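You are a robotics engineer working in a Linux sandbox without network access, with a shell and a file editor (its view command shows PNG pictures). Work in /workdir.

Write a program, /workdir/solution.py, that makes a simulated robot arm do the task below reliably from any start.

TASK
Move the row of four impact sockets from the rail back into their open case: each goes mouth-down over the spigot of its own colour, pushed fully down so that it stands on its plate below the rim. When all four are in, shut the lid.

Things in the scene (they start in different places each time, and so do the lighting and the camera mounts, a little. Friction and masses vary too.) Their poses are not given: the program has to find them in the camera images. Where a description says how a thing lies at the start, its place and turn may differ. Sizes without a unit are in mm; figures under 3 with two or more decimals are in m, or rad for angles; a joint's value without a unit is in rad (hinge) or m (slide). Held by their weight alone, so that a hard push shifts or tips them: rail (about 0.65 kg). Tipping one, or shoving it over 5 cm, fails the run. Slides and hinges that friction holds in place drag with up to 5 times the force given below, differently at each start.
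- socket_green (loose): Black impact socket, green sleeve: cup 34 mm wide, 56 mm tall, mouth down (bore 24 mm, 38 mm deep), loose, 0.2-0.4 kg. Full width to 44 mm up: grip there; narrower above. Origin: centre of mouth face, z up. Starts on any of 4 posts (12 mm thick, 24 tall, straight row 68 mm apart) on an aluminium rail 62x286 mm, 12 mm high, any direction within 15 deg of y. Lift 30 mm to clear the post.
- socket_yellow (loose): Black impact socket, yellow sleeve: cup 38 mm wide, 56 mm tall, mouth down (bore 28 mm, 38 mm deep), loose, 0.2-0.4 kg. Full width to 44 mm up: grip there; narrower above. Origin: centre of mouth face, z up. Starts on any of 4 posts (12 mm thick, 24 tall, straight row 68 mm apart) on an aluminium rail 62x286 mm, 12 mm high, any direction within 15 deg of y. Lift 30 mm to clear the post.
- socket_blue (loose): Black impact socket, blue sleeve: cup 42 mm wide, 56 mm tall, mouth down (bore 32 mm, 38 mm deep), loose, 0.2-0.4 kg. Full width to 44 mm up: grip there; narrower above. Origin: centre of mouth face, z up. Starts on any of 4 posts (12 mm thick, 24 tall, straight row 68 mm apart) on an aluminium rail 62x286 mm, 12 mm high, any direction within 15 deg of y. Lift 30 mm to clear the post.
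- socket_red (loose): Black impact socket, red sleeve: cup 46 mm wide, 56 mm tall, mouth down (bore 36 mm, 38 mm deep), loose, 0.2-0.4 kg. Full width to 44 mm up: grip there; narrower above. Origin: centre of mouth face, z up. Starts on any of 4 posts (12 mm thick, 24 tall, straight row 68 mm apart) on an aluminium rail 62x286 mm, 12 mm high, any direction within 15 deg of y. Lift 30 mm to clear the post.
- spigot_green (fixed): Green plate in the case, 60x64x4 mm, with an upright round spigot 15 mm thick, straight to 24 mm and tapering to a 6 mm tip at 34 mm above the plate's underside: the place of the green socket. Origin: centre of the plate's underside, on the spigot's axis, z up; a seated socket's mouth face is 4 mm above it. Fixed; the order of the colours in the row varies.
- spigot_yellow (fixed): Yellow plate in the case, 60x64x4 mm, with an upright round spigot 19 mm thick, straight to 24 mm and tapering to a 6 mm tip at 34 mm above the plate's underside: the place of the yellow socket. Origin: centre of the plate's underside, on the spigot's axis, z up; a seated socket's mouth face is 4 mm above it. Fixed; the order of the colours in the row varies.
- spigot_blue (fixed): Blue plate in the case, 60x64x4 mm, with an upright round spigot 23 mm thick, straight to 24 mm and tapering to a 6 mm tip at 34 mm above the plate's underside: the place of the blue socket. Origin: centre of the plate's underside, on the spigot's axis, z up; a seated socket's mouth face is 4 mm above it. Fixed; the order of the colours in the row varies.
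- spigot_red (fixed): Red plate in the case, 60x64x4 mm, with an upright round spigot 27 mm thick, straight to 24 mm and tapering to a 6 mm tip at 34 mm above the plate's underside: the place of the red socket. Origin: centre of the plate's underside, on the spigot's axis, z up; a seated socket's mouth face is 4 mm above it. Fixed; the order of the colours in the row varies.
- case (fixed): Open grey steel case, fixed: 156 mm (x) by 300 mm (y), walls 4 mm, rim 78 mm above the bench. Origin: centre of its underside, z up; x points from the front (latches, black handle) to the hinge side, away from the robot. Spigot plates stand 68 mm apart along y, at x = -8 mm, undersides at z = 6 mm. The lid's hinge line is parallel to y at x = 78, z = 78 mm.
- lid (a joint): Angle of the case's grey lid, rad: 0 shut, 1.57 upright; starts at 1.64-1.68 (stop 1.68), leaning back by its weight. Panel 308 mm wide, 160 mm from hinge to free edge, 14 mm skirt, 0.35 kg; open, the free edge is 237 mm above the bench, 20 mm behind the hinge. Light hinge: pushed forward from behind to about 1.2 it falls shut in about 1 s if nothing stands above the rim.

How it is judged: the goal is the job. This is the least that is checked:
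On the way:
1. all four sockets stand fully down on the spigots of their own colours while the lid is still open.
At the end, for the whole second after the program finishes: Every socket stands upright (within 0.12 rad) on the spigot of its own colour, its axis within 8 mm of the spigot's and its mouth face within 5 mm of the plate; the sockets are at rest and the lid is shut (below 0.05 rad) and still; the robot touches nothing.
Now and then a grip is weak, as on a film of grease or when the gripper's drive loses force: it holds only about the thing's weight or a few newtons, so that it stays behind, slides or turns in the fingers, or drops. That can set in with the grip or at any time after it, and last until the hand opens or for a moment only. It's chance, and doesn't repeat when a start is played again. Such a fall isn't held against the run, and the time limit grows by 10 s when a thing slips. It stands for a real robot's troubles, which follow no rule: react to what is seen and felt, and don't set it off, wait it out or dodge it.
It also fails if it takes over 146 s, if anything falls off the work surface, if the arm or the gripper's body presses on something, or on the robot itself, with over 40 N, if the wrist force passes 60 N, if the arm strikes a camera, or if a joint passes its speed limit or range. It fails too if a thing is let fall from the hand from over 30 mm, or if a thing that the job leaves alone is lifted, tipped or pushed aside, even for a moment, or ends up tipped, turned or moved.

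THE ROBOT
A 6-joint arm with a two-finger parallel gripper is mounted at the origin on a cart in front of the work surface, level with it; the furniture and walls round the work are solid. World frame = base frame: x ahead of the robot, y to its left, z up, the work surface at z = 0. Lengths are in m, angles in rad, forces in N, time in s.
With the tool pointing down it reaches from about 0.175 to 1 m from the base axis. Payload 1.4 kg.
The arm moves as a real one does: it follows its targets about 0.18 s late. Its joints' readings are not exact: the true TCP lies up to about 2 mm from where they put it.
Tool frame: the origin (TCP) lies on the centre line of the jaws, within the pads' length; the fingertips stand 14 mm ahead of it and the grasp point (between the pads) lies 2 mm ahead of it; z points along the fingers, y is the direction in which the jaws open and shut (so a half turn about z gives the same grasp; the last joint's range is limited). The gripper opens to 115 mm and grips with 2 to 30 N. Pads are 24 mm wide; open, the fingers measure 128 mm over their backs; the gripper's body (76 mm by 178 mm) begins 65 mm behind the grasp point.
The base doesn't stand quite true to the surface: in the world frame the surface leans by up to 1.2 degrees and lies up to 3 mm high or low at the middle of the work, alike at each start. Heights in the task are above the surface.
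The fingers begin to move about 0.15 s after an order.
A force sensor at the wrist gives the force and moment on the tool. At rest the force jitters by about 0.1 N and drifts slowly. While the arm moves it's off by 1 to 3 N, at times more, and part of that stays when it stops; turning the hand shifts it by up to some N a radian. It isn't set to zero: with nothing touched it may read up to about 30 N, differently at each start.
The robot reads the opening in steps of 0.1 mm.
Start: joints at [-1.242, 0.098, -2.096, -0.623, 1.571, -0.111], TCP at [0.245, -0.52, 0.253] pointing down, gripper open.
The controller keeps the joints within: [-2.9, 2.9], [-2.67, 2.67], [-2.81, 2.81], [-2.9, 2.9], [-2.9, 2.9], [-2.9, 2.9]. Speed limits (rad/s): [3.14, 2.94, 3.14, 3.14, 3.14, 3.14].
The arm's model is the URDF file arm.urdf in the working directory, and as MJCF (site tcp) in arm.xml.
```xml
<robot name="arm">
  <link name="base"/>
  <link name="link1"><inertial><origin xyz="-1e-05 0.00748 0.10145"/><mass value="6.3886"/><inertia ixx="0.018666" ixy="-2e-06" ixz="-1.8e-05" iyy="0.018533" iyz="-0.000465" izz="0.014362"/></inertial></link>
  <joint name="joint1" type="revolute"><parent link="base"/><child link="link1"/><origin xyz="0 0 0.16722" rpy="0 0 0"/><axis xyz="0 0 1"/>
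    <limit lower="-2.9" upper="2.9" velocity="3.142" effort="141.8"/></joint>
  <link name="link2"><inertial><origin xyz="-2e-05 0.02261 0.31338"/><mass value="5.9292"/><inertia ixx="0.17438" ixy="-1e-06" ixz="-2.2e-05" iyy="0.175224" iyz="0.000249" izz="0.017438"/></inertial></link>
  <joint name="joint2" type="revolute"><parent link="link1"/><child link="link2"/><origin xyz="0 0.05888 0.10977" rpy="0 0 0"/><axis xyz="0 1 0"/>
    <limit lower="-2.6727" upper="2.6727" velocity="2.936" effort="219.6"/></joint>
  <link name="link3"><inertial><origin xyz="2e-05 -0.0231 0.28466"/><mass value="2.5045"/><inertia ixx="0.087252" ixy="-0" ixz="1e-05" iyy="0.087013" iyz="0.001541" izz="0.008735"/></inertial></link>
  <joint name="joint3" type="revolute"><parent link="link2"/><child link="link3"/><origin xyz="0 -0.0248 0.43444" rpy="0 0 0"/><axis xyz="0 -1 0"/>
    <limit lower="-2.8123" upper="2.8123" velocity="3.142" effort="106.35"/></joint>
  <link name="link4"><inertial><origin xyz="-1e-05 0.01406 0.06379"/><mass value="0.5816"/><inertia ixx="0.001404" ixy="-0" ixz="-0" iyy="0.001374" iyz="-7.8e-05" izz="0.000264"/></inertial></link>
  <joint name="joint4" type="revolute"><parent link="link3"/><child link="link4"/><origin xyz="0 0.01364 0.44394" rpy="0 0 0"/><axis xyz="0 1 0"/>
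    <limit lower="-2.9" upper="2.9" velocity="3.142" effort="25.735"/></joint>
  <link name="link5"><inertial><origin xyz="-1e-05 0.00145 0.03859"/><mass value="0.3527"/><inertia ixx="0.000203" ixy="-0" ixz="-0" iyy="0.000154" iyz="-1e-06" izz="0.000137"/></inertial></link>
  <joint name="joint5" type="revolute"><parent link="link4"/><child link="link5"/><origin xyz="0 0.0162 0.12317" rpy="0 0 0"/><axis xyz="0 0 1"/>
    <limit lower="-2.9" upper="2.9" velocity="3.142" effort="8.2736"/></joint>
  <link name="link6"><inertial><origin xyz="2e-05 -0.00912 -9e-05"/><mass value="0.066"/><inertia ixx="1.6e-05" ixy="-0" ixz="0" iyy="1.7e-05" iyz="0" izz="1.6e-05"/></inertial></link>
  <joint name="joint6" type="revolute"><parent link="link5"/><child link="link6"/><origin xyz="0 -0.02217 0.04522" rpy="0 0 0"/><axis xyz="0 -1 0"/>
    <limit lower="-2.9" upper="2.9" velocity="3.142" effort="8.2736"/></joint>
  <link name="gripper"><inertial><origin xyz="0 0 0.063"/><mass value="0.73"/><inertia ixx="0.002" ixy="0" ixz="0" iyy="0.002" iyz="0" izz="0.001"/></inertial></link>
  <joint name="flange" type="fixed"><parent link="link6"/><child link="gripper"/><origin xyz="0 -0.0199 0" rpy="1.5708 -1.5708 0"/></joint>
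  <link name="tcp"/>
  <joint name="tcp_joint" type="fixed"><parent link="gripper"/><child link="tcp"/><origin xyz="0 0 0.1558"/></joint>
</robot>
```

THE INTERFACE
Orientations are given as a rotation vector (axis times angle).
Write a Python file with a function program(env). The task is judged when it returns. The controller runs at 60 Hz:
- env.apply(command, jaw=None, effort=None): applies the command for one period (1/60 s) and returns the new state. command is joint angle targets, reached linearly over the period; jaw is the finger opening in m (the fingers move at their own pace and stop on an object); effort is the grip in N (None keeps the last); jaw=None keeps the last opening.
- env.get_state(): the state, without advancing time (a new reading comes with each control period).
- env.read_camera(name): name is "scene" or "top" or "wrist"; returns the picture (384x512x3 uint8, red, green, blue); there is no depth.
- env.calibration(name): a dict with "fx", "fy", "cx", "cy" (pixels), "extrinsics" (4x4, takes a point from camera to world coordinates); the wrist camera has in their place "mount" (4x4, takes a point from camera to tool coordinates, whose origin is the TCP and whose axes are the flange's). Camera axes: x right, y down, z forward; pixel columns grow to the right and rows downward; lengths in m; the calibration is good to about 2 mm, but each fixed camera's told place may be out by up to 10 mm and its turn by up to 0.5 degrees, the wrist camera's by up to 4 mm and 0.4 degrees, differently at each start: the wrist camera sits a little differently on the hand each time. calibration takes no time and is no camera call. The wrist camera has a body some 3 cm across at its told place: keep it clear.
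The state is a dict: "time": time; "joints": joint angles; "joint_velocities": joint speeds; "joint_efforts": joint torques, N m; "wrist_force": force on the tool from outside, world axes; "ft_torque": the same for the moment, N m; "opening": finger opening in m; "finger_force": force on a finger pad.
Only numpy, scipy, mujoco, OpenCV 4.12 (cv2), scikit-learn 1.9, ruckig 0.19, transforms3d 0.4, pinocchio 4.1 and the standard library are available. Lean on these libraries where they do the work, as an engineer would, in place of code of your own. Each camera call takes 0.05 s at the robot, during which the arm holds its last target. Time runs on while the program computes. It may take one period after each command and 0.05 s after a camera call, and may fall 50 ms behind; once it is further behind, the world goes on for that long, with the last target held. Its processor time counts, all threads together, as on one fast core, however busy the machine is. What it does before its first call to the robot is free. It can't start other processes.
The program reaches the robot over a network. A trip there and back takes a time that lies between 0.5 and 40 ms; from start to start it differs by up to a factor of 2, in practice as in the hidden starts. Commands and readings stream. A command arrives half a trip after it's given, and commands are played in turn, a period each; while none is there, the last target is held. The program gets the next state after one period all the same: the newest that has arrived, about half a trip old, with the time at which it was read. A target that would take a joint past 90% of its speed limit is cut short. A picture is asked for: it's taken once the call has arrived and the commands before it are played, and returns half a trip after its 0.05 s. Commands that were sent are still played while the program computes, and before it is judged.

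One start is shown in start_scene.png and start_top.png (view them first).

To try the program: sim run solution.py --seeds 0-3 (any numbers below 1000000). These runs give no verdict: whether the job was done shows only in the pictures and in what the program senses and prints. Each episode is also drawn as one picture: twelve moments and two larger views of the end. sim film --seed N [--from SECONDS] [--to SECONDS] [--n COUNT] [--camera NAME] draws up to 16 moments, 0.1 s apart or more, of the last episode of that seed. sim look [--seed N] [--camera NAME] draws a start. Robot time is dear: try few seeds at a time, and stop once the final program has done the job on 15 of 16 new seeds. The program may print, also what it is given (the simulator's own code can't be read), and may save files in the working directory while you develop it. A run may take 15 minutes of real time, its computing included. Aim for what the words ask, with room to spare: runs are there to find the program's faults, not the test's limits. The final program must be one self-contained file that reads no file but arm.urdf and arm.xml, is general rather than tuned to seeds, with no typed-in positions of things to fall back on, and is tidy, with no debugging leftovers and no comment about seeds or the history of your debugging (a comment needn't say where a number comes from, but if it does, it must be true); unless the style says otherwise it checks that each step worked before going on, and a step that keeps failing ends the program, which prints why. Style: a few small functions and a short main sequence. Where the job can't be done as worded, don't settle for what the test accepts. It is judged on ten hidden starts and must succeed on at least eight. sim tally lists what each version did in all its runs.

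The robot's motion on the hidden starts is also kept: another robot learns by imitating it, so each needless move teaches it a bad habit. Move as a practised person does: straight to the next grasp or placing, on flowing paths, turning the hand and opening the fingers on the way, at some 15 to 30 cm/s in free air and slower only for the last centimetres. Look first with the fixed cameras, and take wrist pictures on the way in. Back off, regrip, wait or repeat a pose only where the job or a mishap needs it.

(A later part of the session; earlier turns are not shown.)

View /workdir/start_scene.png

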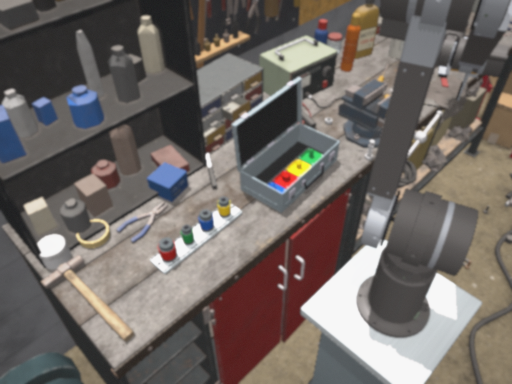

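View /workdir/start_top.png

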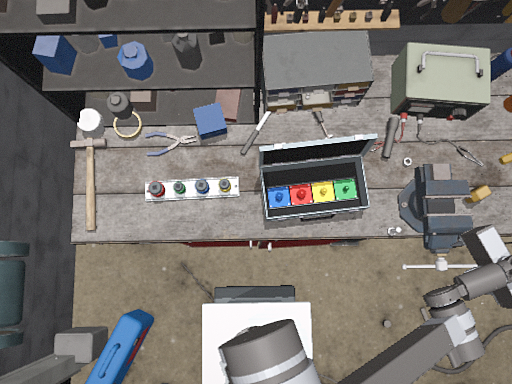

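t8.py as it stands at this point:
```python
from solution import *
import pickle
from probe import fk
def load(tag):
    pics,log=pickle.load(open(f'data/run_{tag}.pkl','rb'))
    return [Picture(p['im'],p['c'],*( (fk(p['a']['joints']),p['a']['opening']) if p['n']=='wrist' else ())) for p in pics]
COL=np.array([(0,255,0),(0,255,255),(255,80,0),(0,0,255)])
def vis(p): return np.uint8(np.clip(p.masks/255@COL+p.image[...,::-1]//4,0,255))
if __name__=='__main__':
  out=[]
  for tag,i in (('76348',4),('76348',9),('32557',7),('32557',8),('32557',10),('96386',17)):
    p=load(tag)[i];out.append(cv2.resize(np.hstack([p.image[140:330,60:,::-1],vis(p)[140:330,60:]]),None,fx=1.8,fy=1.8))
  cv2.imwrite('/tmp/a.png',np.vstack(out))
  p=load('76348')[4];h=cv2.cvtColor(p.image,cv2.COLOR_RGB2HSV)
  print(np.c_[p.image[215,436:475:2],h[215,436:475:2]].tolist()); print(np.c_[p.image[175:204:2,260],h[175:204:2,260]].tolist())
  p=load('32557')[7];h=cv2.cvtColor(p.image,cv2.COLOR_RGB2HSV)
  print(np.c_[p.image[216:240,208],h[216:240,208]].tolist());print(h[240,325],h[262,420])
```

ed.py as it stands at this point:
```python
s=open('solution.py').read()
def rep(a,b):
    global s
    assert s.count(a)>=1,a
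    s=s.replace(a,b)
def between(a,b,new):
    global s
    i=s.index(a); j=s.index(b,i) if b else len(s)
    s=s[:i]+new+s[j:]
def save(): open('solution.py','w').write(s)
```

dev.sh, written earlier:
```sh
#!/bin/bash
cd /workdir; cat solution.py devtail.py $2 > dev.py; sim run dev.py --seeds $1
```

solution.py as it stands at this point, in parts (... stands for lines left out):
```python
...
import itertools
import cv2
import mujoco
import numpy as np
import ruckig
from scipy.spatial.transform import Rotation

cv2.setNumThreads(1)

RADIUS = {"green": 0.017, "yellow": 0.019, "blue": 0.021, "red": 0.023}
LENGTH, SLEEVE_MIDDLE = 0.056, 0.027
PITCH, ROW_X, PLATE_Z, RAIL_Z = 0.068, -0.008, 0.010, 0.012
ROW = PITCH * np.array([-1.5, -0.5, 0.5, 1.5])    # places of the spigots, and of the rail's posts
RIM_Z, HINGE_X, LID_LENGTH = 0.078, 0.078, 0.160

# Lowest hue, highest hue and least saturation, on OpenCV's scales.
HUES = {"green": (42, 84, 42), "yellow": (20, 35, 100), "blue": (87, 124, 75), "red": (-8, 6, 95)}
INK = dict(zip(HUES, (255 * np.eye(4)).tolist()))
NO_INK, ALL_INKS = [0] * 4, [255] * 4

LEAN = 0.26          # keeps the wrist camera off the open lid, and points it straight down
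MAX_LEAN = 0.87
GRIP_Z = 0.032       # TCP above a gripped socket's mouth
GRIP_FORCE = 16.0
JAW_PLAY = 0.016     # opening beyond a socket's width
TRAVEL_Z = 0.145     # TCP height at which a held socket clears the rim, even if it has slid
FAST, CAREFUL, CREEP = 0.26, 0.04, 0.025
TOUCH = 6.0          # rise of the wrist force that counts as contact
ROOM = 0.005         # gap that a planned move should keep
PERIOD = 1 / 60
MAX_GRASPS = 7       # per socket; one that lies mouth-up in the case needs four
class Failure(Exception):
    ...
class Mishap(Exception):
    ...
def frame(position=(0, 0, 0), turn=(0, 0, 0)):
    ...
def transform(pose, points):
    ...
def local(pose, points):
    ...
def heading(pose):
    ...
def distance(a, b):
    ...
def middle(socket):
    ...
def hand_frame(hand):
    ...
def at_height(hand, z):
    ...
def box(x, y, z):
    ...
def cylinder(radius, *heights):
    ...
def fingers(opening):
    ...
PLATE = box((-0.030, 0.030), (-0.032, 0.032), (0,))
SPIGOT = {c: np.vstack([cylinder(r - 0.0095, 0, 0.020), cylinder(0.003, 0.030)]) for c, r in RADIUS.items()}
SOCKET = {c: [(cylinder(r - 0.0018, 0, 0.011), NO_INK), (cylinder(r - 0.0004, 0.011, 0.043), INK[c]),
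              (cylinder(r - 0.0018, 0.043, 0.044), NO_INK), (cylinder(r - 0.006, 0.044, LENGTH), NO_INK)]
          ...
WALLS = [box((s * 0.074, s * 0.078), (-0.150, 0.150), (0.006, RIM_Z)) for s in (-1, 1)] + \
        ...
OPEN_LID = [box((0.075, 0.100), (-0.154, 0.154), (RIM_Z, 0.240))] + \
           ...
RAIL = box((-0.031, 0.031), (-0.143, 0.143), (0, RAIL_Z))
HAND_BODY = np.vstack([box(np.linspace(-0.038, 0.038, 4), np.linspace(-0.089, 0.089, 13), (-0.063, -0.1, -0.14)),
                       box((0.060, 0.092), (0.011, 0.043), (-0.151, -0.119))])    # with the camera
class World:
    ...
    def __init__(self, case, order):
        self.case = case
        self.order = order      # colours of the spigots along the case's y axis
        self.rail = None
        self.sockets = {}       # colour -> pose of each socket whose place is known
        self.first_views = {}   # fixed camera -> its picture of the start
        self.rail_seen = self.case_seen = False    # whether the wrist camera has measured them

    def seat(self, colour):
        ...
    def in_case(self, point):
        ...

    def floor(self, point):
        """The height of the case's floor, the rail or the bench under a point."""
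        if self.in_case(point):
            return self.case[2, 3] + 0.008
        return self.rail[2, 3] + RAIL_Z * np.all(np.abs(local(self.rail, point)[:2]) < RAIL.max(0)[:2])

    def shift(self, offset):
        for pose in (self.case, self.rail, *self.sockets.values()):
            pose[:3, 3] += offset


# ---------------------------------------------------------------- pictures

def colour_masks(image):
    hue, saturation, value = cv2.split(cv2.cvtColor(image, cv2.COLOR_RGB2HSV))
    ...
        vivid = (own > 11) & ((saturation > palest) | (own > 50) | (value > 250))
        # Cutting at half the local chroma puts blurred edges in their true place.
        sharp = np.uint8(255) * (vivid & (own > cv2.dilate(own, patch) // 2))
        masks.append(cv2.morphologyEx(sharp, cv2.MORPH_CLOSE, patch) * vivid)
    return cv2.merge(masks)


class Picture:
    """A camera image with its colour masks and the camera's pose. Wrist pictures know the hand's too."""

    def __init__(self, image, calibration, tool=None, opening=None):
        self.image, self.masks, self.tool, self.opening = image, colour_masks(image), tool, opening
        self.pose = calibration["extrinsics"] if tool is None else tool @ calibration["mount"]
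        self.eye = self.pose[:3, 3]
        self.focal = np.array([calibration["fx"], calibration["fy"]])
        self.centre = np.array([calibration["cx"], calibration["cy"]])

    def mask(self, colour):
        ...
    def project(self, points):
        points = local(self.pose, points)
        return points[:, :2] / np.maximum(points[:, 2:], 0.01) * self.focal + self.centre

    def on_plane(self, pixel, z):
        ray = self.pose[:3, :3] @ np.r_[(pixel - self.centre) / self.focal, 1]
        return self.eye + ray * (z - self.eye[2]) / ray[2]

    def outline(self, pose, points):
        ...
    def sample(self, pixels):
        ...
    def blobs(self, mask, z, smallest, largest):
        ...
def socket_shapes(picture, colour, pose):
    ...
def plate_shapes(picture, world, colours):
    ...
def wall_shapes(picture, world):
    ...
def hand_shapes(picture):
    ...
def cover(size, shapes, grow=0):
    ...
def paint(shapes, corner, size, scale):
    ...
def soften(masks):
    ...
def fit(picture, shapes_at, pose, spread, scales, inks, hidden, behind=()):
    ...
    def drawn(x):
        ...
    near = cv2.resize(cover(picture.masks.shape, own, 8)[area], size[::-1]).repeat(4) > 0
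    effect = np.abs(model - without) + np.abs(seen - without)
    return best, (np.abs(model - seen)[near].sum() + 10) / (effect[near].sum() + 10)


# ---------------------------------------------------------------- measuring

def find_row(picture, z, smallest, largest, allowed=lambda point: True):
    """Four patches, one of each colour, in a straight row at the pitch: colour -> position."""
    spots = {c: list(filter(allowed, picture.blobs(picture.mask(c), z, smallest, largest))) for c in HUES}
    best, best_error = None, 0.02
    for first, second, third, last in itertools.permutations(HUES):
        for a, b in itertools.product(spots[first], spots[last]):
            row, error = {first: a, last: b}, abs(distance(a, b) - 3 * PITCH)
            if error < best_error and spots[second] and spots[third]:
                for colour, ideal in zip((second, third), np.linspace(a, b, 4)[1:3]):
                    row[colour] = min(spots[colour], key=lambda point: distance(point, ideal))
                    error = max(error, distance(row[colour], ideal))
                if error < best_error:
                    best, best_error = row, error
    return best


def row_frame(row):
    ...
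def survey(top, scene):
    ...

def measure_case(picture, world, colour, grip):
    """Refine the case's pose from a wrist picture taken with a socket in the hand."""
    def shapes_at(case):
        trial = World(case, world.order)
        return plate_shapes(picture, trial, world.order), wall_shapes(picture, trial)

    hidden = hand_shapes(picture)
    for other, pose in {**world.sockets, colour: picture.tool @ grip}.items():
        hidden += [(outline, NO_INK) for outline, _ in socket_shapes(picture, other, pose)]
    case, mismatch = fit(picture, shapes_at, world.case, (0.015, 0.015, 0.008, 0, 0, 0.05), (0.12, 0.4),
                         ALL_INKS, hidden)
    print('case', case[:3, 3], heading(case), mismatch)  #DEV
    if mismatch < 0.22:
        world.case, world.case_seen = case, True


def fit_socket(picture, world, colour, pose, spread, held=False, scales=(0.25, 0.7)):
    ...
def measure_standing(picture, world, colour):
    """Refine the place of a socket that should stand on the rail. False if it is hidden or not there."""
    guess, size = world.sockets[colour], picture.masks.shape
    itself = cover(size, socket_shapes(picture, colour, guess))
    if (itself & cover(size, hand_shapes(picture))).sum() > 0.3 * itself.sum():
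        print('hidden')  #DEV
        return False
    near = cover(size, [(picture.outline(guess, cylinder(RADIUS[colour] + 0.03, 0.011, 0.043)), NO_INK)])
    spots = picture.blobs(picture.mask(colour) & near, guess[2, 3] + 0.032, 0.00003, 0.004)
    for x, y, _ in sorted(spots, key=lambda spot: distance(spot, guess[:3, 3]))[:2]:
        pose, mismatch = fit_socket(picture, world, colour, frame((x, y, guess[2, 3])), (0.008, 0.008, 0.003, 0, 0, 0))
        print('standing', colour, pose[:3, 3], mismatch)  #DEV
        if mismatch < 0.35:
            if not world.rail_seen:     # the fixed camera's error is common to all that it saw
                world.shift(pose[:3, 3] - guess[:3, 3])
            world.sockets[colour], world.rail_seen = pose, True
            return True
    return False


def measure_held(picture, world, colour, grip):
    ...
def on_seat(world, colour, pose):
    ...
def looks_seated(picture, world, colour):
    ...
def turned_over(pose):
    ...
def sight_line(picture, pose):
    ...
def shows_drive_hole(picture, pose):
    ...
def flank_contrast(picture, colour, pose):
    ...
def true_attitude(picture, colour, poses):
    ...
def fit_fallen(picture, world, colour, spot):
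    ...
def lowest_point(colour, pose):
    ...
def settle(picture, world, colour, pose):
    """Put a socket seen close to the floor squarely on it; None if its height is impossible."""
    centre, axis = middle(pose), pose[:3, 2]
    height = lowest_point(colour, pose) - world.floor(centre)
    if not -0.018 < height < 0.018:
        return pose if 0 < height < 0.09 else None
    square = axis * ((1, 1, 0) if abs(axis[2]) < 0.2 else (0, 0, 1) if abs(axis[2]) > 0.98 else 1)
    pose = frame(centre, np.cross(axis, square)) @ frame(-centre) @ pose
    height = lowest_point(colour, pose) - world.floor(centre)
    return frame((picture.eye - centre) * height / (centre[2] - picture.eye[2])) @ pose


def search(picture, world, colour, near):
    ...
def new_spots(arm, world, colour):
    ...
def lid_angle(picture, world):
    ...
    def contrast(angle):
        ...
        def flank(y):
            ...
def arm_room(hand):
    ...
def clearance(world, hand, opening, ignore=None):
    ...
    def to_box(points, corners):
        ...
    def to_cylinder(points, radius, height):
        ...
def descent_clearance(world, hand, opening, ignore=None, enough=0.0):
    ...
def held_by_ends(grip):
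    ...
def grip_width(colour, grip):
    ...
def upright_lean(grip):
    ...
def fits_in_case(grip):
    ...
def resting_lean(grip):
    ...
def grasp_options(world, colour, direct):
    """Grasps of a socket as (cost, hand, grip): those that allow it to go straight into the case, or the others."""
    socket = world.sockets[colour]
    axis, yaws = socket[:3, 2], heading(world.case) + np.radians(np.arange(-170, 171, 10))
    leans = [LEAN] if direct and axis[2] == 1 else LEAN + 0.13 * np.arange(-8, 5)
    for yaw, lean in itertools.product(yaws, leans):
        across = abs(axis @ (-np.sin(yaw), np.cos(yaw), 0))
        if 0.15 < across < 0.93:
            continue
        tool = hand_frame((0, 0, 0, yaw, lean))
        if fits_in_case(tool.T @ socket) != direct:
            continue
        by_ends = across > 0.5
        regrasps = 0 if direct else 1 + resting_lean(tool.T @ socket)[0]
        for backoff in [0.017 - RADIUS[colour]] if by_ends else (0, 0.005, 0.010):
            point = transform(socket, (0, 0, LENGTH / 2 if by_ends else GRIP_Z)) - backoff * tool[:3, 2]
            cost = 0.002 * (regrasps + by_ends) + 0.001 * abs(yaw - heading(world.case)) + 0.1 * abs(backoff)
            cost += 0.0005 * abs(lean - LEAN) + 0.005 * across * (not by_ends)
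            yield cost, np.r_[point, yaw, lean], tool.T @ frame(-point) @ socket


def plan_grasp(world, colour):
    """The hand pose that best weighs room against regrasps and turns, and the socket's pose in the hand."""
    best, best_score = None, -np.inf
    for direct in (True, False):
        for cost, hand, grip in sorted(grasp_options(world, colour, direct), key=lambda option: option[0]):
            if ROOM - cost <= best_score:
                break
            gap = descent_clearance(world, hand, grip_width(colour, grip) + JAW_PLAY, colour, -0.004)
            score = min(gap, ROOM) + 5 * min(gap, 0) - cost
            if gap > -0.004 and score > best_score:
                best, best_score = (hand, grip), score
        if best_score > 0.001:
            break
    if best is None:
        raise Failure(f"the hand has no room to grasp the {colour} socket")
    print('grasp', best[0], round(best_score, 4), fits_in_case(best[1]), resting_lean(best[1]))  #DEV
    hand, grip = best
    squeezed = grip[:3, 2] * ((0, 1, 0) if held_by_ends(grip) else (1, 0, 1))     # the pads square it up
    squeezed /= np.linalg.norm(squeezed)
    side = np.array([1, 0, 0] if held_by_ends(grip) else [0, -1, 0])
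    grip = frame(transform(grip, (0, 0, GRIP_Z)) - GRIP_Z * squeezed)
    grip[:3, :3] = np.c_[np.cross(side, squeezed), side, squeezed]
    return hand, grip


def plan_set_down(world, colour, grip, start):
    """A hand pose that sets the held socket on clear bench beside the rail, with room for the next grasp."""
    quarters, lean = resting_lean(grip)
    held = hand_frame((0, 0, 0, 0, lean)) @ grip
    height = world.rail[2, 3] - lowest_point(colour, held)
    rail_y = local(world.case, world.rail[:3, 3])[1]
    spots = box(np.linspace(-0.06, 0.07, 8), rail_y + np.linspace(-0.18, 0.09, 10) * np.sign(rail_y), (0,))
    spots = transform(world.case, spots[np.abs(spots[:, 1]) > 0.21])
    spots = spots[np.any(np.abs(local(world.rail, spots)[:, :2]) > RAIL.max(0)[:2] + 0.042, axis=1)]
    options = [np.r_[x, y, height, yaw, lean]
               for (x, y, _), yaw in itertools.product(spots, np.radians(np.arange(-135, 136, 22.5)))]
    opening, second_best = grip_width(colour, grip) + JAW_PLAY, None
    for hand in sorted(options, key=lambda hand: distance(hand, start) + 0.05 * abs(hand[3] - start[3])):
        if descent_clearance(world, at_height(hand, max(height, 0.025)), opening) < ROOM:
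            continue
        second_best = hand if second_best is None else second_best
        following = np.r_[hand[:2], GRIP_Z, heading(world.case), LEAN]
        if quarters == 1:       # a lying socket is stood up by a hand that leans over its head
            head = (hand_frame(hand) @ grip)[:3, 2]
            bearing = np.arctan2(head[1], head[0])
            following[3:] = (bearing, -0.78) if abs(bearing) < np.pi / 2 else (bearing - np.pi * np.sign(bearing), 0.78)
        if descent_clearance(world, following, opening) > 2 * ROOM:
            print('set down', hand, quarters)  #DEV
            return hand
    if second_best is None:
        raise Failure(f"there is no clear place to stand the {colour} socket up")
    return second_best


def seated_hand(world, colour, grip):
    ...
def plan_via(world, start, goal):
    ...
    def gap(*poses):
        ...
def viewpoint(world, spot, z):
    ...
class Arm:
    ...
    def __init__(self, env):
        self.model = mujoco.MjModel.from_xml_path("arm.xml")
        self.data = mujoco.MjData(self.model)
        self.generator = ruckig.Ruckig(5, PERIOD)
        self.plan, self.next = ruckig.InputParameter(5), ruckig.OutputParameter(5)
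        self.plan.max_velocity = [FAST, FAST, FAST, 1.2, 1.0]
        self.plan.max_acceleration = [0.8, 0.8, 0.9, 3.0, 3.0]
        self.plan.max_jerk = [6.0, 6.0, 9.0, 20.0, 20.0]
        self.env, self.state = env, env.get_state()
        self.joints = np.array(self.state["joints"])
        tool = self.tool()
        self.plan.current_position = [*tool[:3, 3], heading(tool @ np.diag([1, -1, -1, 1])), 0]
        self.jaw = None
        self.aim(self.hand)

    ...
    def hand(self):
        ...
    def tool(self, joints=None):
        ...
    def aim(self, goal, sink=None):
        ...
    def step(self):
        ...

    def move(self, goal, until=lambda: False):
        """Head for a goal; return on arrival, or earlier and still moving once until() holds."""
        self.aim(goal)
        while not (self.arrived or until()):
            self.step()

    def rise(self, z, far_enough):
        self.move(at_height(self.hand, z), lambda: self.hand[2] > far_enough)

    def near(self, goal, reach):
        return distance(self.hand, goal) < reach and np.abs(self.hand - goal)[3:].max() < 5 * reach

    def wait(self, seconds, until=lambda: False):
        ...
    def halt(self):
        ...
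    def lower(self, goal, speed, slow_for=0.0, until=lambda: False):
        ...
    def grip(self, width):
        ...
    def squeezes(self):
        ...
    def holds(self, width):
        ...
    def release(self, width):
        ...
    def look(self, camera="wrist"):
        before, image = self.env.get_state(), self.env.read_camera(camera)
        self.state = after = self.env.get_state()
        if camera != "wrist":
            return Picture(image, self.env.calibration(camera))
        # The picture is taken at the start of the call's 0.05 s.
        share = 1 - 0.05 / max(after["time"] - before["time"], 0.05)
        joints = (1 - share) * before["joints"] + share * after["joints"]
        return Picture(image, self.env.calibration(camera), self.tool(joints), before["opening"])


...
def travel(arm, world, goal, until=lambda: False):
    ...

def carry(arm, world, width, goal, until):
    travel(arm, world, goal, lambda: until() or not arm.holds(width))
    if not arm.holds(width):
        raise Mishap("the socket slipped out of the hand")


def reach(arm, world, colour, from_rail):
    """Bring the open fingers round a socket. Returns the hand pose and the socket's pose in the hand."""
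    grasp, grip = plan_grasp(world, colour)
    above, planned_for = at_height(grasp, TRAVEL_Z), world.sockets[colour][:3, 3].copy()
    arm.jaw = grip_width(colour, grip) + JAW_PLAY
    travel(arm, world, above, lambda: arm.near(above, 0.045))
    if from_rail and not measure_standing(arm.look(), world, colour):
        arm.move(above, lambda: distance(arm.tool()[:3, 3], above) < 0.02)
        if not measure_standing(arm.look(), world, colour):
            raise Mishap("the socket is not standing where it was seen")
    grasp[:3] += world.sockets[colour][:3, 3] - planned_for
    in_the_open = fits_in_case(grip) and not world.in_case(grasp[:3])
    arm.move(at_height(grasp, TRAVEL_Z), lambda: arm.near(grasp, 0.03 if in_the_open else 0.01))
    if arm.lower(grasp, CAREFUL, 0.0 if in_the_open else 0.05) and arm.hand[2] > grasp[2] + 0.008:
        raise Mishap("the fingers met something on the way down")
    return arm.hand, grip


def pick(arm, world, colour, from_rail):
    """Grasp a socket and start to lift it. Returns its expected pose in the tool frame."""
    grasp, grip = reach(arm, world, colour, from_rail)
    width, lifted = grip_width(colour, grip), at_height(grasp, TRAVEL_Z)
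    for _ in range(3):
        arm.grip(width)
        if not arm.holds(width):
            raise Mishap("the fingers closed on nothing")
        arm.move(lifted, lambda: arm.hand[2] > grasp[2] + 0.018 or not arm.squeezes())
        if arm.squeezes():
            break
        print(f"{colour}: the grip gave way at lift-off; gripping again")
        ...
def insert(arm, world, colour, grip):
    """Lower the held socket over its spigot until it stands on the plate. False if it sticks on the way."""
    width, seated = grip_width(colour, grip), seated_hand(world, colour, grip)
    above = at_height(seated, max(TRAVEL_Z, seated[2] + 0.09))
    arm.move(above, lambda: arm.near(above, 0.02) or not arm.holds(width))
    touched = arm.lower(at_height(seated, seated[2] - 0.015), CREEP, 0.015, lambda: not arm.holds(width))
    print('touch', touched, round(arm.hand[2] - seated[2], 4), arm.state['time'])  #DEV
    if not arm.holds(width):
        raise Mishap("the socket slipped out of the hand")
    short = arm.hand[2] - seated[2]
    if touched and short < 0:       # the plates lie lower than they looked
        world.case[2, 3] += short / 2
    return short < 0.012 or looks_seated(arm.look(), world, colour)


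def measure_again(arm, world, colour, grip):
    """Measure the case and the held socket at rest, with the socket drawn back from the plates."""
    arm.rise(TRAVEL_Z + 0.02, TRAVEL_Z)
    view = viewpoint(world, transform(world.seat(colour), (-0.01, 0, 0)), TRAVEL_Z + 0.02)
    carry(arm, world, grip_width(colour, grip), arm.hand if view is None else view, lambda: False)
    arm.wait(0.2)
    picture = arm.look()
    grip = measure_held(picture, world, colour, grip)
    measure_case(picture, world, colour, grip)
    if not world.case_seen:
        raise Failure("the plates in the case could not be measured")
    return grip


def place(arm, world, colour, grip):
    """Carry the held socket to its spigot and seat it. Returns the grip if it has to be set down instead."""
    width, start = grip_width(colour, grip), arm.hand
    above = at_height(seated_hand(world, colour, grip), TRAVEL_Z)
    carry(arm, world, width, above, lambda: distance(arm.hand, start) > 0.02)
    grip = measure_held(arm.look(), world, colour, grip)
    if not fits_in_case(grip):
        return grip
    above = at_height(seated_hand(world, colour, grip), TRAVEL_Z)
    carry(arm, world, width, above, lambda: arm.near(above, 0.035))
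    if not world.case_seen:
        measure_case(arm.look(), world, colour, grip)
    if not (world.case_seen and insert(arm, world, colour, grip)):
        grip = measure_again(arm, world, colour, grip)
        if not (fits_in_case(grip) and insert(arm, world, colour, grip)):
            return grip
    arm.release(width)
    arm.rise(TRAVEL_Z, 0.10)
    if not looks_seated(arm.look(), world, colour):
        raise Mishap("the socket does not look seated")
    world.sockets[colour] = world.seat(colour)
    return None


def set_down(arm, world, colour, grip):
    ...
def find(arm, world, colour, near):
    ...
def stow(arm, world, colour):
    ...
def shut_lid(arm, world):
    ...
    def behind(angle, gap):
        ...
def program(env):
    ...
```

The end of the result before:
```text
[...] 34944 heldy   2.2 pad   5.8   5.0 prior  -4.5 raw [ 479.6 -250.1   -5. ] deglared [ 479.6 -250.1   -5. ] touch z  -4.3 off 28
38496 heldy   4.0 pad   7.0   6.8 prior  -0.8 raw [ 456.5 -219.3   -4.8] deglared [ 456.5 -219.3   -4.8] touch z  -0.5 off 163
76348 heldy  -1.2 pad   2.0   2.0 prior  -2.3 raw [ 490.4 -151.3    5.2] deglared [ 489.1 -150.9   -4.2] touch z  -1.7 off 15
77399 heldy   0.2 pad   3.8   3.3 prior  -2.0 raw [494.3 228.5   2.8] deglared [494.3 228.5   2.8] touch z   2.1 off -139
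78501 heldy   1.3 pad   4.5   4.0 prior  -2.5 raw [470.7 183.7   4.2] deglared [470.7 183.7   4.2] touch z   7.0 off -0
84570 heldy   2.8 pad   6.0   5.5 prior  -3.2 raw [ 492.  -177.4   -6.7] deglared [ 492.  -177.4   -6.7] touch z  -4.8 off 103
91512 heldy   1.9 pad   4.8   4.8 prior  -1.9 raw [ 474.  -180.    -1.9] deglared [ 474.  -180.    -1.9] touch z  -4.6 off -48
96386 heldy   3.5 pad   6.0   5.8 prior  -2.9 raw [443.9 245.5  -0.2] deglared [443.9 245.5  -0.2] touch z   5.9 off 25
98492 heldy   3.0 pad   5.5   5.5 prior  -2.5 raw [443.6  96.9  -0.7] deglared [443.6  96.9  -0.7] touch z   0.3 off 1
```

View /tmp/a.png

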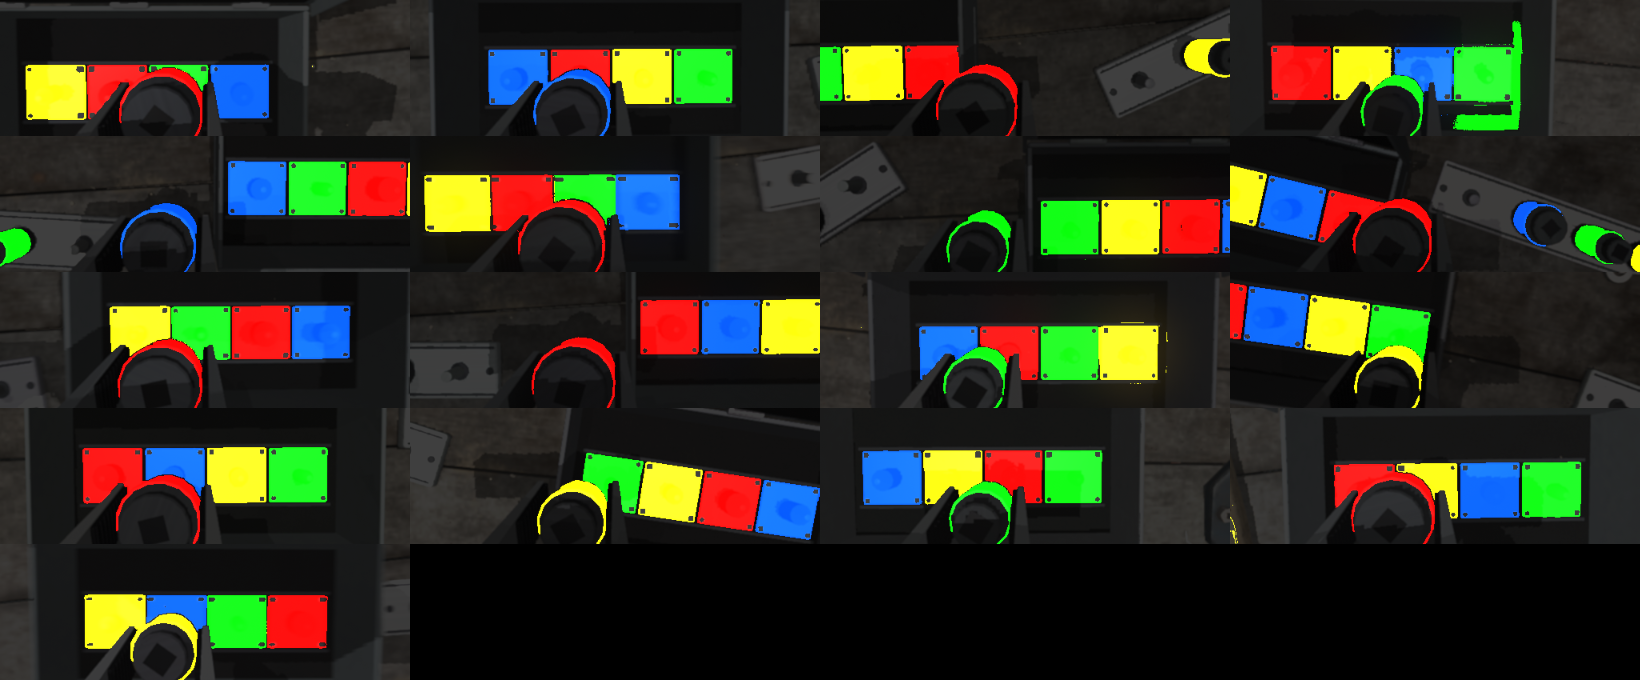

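```bash
cd /workdir; cat > t14.py <<'E'
from t8 import *
import solution as S, glob
np.set_printoptions(precision=1,suppress=True,linewidth=200)
S.print=lambda *a:None
for f in sorted(glob.glob('data/run_*.pkl')):
    tag=f[9:14];pics,log=pickle.load(open(f,'rb'));P=load(tag)
    w=survey(P[0],P[1]);order=sorted(RADIUS,key=lambda c:distance(w.sockets[c][:3,3],w.case[:3,3]));measure_standing(P[2],w,order[0])
    A=[];B=[];dts=[]
    for i,p in enumerate(P):
        if p.tool is None: continue
        a,b=pics[i]['a'],pics[i]['b'];dt=b['time']-a['time'];dts.append(dt);sh=1-.05/max(dt,.05)
        q=a['joints']*(1-sh)+sh*b['joints'];p=Picture(pics[i]['im'],pics[i]['c'],fk(q),a['opening'])
        L=[x[2] for x in log if a['time']-.04<=x[2]['time']<=a['time']]
        if len(L)<2: v=np.zeros(3)
        else: v=(transform(fk(L[-1]['joints']),(.04,0,.1))-transform(fk(L[0]['joints']),(.04,0,.1)))/(L[-1]['time']-L[0]['time'])
        for k,c in enumerate(order):
            if k==0: continue
            g=w.sockets[c];u=p.project(middle(g)[None])[0]
            if not(70<u[0]<440 and 50<u[1]<235): continue
            o=g.copy()
            if measure_standing(p,w,c):
                r=w.sockets[c];x=p.on_plane(p.project(middle(r)[None])[0],.037)
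                ray=(x-p.eye)/(x[2]-p.eye[2])
                A.append([k==1,k==2,k==3,v[1]-ray[1]*v[2],ray[1]]);B.append(x[1])
            w.sockets[c]=o
    A=np.array(A,float);x=np.linalg.lstsq(A,B,rcond=None)[0]
    print(tag,len(B),'tau ms %.1f  dz %.1f rms %.2f'%(x[3]*1e3,x[4]*1e3,np.std(A@x-B)*1e3),'call',np.mean(dts).round(4))
E
python t14.py
```

```text
01518 15 tau ms 4.2  dz -12.1 rms 2.52 call 0.0518
01885 9 tau ms 4.7  dz -2.2 rms 0.47 call 0.0517
03159 14 tau ms -4.1  dz -10.4 rms 3.60 call 0.0518
16162 3 tau ms 110.5  dz -2.4 rms 0.00 call 0.052
Traceback (most recent call last):
  File "/workdir/t14.py", line 26, in <module>
    A=np.array(A,float);x=np.linalg.lstsq(A,B,rcond=None)[0]
                          ~~~~~~~~~~~~~~~^^^^^^^^^^^^^^^^
numpy.linalg.LinAlgError: 1-dimensional array given. Array must be two-dimensional
```

```bash
cd /workdir; python - <<'E'
s=open('t14.py').read()
s=s.replace("if p.tool is None: continue","if p.tool is None or i>7: continue").replace("    A=np.array(A,float);","    if len(B)<6: continue\n    A=np.array(A,float);")
s+="\n    if tag=='27504': print(np.c_[A,B]*1e3)\n"
open('t14.py','w').write(s)
E
python t14.py
```

```text
01518 10 tau ms -2.0  dz -16.7 rms 2.25 call 0.0514
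01885 6 tau ms -1.3  dz -9.2 rms 0.34 call 0.0528
03159 10 tau ms -24.8  dz -33.5 rms 3.52 call 0.0514
27504 10 tau ms 4.4  dz -4.9 rms 0.27 call 0.0514
[[   0.     0.  1000.   299.8  321.4 -197.2]
 [1000.     0.     0.    -0.7  186.   -65.4]
 [   0.  1000.     0.     0.6  446.7 -132.8]
 [1000.     0.     0.    22.1   77.   -64.7]
 [   0.  1000.     0.    -5.9  349.8 -133.1]
 [1000.     0.     0.     1.2   38.2  -64.3]
 [   0.  1000.     0.     1.6  318.3 -132.5]
 [1000.     0.     0.    36.2   67.2  -64. ]
 [   0.  1000.     0.    18.7  330.7 -132.2]
 [   0.     0.  1000.     1.4  591.5 -199.7]]
32557 8 tau ms 4.1  dz 8.8 rms 0.73 call 0.0528
78501 8 tau ms -3.0  dz -5.2 rms 0.25 call 0.0514
96386 9 tau ms 1.3  dz -0.0 rms 0.21 call 0.0528
98492 8 tau ms 4.4  dz -7.0 rms 1.08 call 0.0514
```

```bash
cd /workdir; python - <<'E'
from ed import *
rep('''class Picture:''','''def glare(image, masks):
    """Where colour has only bled round an overexposed thing: it fades into grey without an edge."""
    smooth = cv2.morphologyEx(cv2.blur(image, (3, 3)), cv2.MORPH_GRADIENT, np.ones((3, 3), np.uint8))
    smooth = cv2.inRange(smooth, (0, 0, 0), (10, 10, 10))
    regions = cv2.connectedComponents(smooth, connectivity=4)[1]
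    coloured = cv2.inRange(masks, NO_INK, NO_INK) == 0
    share = np.bincount(regions.ravel(), coloured.ravel()) / np.bincount(regions.ravel())
    return cv2.dilate(smooth * (coloured & (share < 0.8)[regions]), np.ones((5, 5), np.uint8)) > 0


class Picture:''')
rep("    hidden = hand_shapes(picture)\n    for other","    picture.masks[glare(picture.image, picture.masks)] = 0\n    hidden = hand_shapes(picture)\n    for other")
rep('''def find_row(''','''def sideways_error(picture):
    """How far along the jaws' axis the wrist camera misplaces things, told by the black pad below it."""
    def shade(y):
        line = box((0.010,), (picture.opening / 2 + PAD + y,), np.linspace(-0.03, 0, 20))
        return np.log(picture.sample(picture.project(transform(picture.tool, line))).sum(1) + 30).mean()

    return max(np.arange(-0.007, 0.007, 0.00025), key=lambda y: shade(y + 0.001) - 2 * shade(y - 0.001))


def find_row(''')
rep("RIM_Z, HINGE_X, LID_LENGTH = 0.078, 0.078, 0.160\n","RIM_Z, HINGE_X, LID_LENGTH = 0.078, 0.078, 0.160\nPAD = 0.003          # thickness of a finger's pad\n")
rep('''        return Picture(image, self.env.calibration(camera), self.tool(joints), before["opening"])
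''','''        picture = Picture(image, self.env.calibration(camera), self.tool(joints), before["opening"])
        if self.camera_error is None:
            self.camera_error = sideways_error(picture)
            print('camera', self.camera_error)  #DEV
        picture.eye -= self.camera_error * picture.tool[:3, 1]
        return picture
''')
rep("        self.jaw = None\n","        self.jaw = self.camera_error = None\n")
rep('''        self.pose = calibration["extrinsics"] if tool is None else tool @ calibration["mount"]
        self.eye = self.pose[:3, 3]
''','''        pose = calibration["extrinsics"] if tool is None else tool @ calibration["mount"]
        self.axes, self.eye = pose[:3, :3], pose[:3, 3]
''')
rep("points = local(self.pose, points)","points = (points - self.eye) @ self.axes")
rep("ray = self.pose[:3, :3] @","ray = self.axes @")
rep('''    def shift(self, offset):
        for pose in (self.case, self.rail, *self.sockets.values()):
            pose[:3, 3] += offset
''','''    def shift_rail(self, offset):
        """Move the rail with its sockets, and the case too while it shares the fixed camera's error."""
        on_rail = [pose for pose in self.sockets.values() if not self.in_case(pose[:3, 3])]
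        for pose in [self.rail, *on_rail] + ([] if self.case_seen else [self.case]):
            pose[:3, 3] += offset
''')
rep('''            if not world.rail_seen:     # the fixed camera's error is common to all that it saw
                world.shift(pose[:3, 3] - guess[:3, 3])
            world.sockets[colour], world.rail_seen = pose, True
''','''            world.shift_rail(pose[:3, 3] - guess[:3, 3])
''')
rep("        self.rail_seen = self.case_seen = False    # whether the wrist camera has measured them","        self.case_seen = False  # whether the wrist camera has measured the case")
rep("abs(axis[2]) > 0.98","abs(axis[2]) > 0.95")
rep("pose = frame(centre, np.cross(axis, square)) @","pose = frame(centre, np.cross(axis, square / np.linalg.norm(square))) @")
rep("cost = 0.002 * (regrasps + by_ends)","cost = 0.003 * (regrasps + by_ends)")
rep("if best_score > 0.001:","if best_score > 0.002:")
rep("np.linspace(-0.06, 0.07, 8)","np.linspace(-0.04, 0.07, 7)")
rep("    opening, second_best =","    if quarters == 1:       # it could not be stood up where it was\n        options = [hand for hand in options if distance(hand, start) > 0.05]\n    opening, second_best =")
rep("            following[3:] = (bearing, -0.78) if abs(bearing) < np.pi / 2 else (bearing - np.pi * np.sign(bearing), 0.78)\n",
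"            following[2] = world.rail[2, 3] + 0.023\n            following[3:] = (bearing, -0.78) if abs(bearing) < np.pi / 2 else (bearing - np.pi * np.sign(bearing), 0.78)\n")
rep("opening) > 2 * ROOM:","opening) > ROOM:")
rep('''    def rise(self''','''    def glide_in(self, goal):
        """Finish the way to above a goal, sinking gently, until the hand is near and slow enough for a sharp picture."""
        self.aim(goal, 0.08)
        self.wait(0.55, lambda: distance(self.tool()[:3, 3], goal) < 0.02)

    def line_up(self, goal):
        """Stay at this height for as long as the hand is too far to the side of a goal to go down to it."""
        self.move(at_height(goal, self.hand[2]), lambda: self.near(goal, 0.008))

    def rise(self''')
between("def reach(","def pick(",'''def reach(arm, world, colour, from_rail):
    """Bring the open fingers round a socket. Returns the hand pose and the socket's pose in the hand."""
    planned, grip = plan_grasp(world, colour)
    planned_for = world.sockets[colour][:3, 3].copy()

    def grasp():
        return planned + np.r_[world.sockets[colour][:3, 3] - planned_for, 0, 0]

    arm.jaw = grip_width(colour, grip) + JAW_PLAY
    travel(arm, world, at_height(planned, TRAVEL_Z), lambda: arm.near(planned, 0.06))
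    if from_rail and not world.case_seen:
        measure_standing(arm.look(), world, colour)
    arm.move(at_height(grasp(), TRAVEL_Z), lambda: arm.near(grasp(), 0.035))
    if from_rail:
        arm.glide_in(grasp())
        if not measure_standing(arm.look(), world, colour):
            raise Mishap("the socket is not standing where it was seen")
    arm.line_up(grasp())
    in_the_open = fits_in_case(grip) and not world.in_case(planned[:3])
    if arm.lower(grasp(), CAREFUL, 0.0 if in_the_open else 0.05) and arm.hand[2] > grasp()[2] + 0.008:
        raise Mishap("the fingers met something on the way down")
    return arm.hand, grip


''')
rep('''    above = at_height(seated, max(TRAVEL_Z, seated[2] + 0.09))
    arm.move(above, lambda: arm.near(above, 0.02) or not arm.holds(width))
''','')
rep('''    carry(arm, world, width, above, lambda: arm.near(above, 0.035))
    if not world.case_seen:
        measure_case(arm.look(), world, colour, grip)
''','''    carry(arm, world, width, above, lambda: arm.near(above, 0.025))
    if not world.case_seen:
        arm.glide_in(above)
        measure_case(arm.look(), world, colour, grip)
        arm.line_up(seated_hand(world, colour, grip))
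''')
rep('''        raise Failure("the plates in the case could not be measured")
''','''        raise Failure("the plates in the case could not be measured")
    if fits_in_case(grip):
        arm.line_up(seated_hand(world, colour, grip))
''')
save()
E
./dev.sh 14-15 | sed 's/np.float64//g'
```

```text
seed 14: ran (10.77 s)
  peaks (forces smoothed over 0.04 s; joint_speed as a share of its limit): {'wrist_N': 2.91, 'joint_speed': 0.29}
  printed:
    grasp [0.4887 0.1734 0.044  0.096  0.26  ] 0.005 True (0, (0.2599999999999998))
    camera 0.0027500000000000085
    standing green [0.4892 0.165  0.0104] 0.060645945
    standing green [0.4887 0.1638 0.0092] 0.13038409
    via [0.4106 0.0376 0.145  0.096  0.26  ] 0.01725780089276722 0.008
    held green [-0.0004 -0.0001  0.0029] [-0.0126 -0.0017  0.9999] 0.0753103
    via [0.4302 0.029  0.145  0.096  0.2572] 0.00864235635721564 0.008
    Traceback (most recent call last):
      File "/workdir/dev.py", line 1079, in program
        try: _program(r)
             ~~~~~~~~^^^
      File "/workdir/dev.py", line 1058, in program
        stow(arm, world, colour)
        ~~~~^^^^^^^^^^^^^^^^^^^^
      File "/workdir/dev.py", line 1017, in stow
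        grip = place(arm, world, colour, grip)
      File "/workdir/dev.py", line 959, in place
        measure_case(arm.look(), world, colour, grip)
        ~~~~~~~~~~~~^^^^^^^^^^^^^^^^^^^^^^^^^^^^^^^^^
      File "/workdir/dev.py", line 357, in measure_case
        picture.masks[glare(picture.image, picture.masks)] = 0
                      ~~~~~^^^^^^^^^^^^^^^^^^^^^^^^^^^^^^
      File "/workdir/dev.py", line 169, in glare
        coloured = cv2.inRange(masks, NO_INK, NO_INK) == 0
                   ~~~~~~~~~~~^^^^^^^^^^^^^^^^^^^^^^^
    cv2.error: OpenCV(4.12.0) :-1: error: (-5:Bad argument) in function 'inRange'
    > Overload resolution failed:
    >  - lowerb is not a numpy array, neither a scalar
    >  - Expected Ptr<cv::UMat> for argument 'lowerb'
    
    
    TAG 16162 end 9.4667
seed 15: ran (9.31 s)
  peaks (forces smoothed over 0.04 s; joint_speed as a share of its limit): {'wrist_N': 5.07, 'joint_speed': 0.37}
  printed:
    grasp [ 0.4458  0.0112  0.044  -0.1162  0.26  ] 0.005 True (0, (0.2599999999999998))
    camera -0.0014999999999999953
    standing red [0.4538 0.0101 0.0082] 0.106944345
    standing red [0.455  0.0191 0.0023] 0.8391377
    standing red [0.4537 0.0054 0.0045] 0.31895575
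    held red [-0.0011  0.0004  0.0071] [-0.0003  0.0004  1.    ] 0.08595008
    Traceback (most recent call last):
      File "/workdir/dev.py", line 1079, in program
        try: _program(r)
             ~~~~~~~~^^^
      File "/workdir/dev.py", line 1058, in program
        stow(arm, world, colour)
        ~~~~^^^^^^^^^^^^^^^^^^^^
      File "/workdir/dev.py", line 1017, in stow
        grip = place(arm, world, colour, grip)
      File "/workdir/dev.py", line 959, in place
        measure_case(arm.look(), world, colour, grip)
        ~~~~~~~~~~~~^^^^^^^^^^^^^^^^^^^^^^^^^^^^^^^^^
      File "/workdir/dev.py", line 357, in measure_case
        picture.masks[glare(picture.image, picture.masks)] = 0
                      ~~~~~^^^^^^^^^^^^^^^^^^^^^^^^^^^^^^
      File "/workdir/dev.py", line 169, in glare
        coloured = cv2.inRange(masks, NO_INK, NO_INK) == 0
                   ~~~~~~~~~~~^^^^^^^^^^^^^^^^^^^^^^^
    cv2.error: OpenCV(4.12.0) :-1: error: (-5:Bad argument) in function 'inRange'
    > Overload resolution failed:
    >  - lowerb is not a numpy array, neither a scalar
    >  - Expected Ptr<cv::UMat> for argument 'lowerb'
    
    
    TAG 27504 end 8.0083
seed 14 drawn, picture: /workdir/pics/film_26_14.png
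seed 15 drawn, picture: /workdir/pics/film_26_15.png
2 run
```

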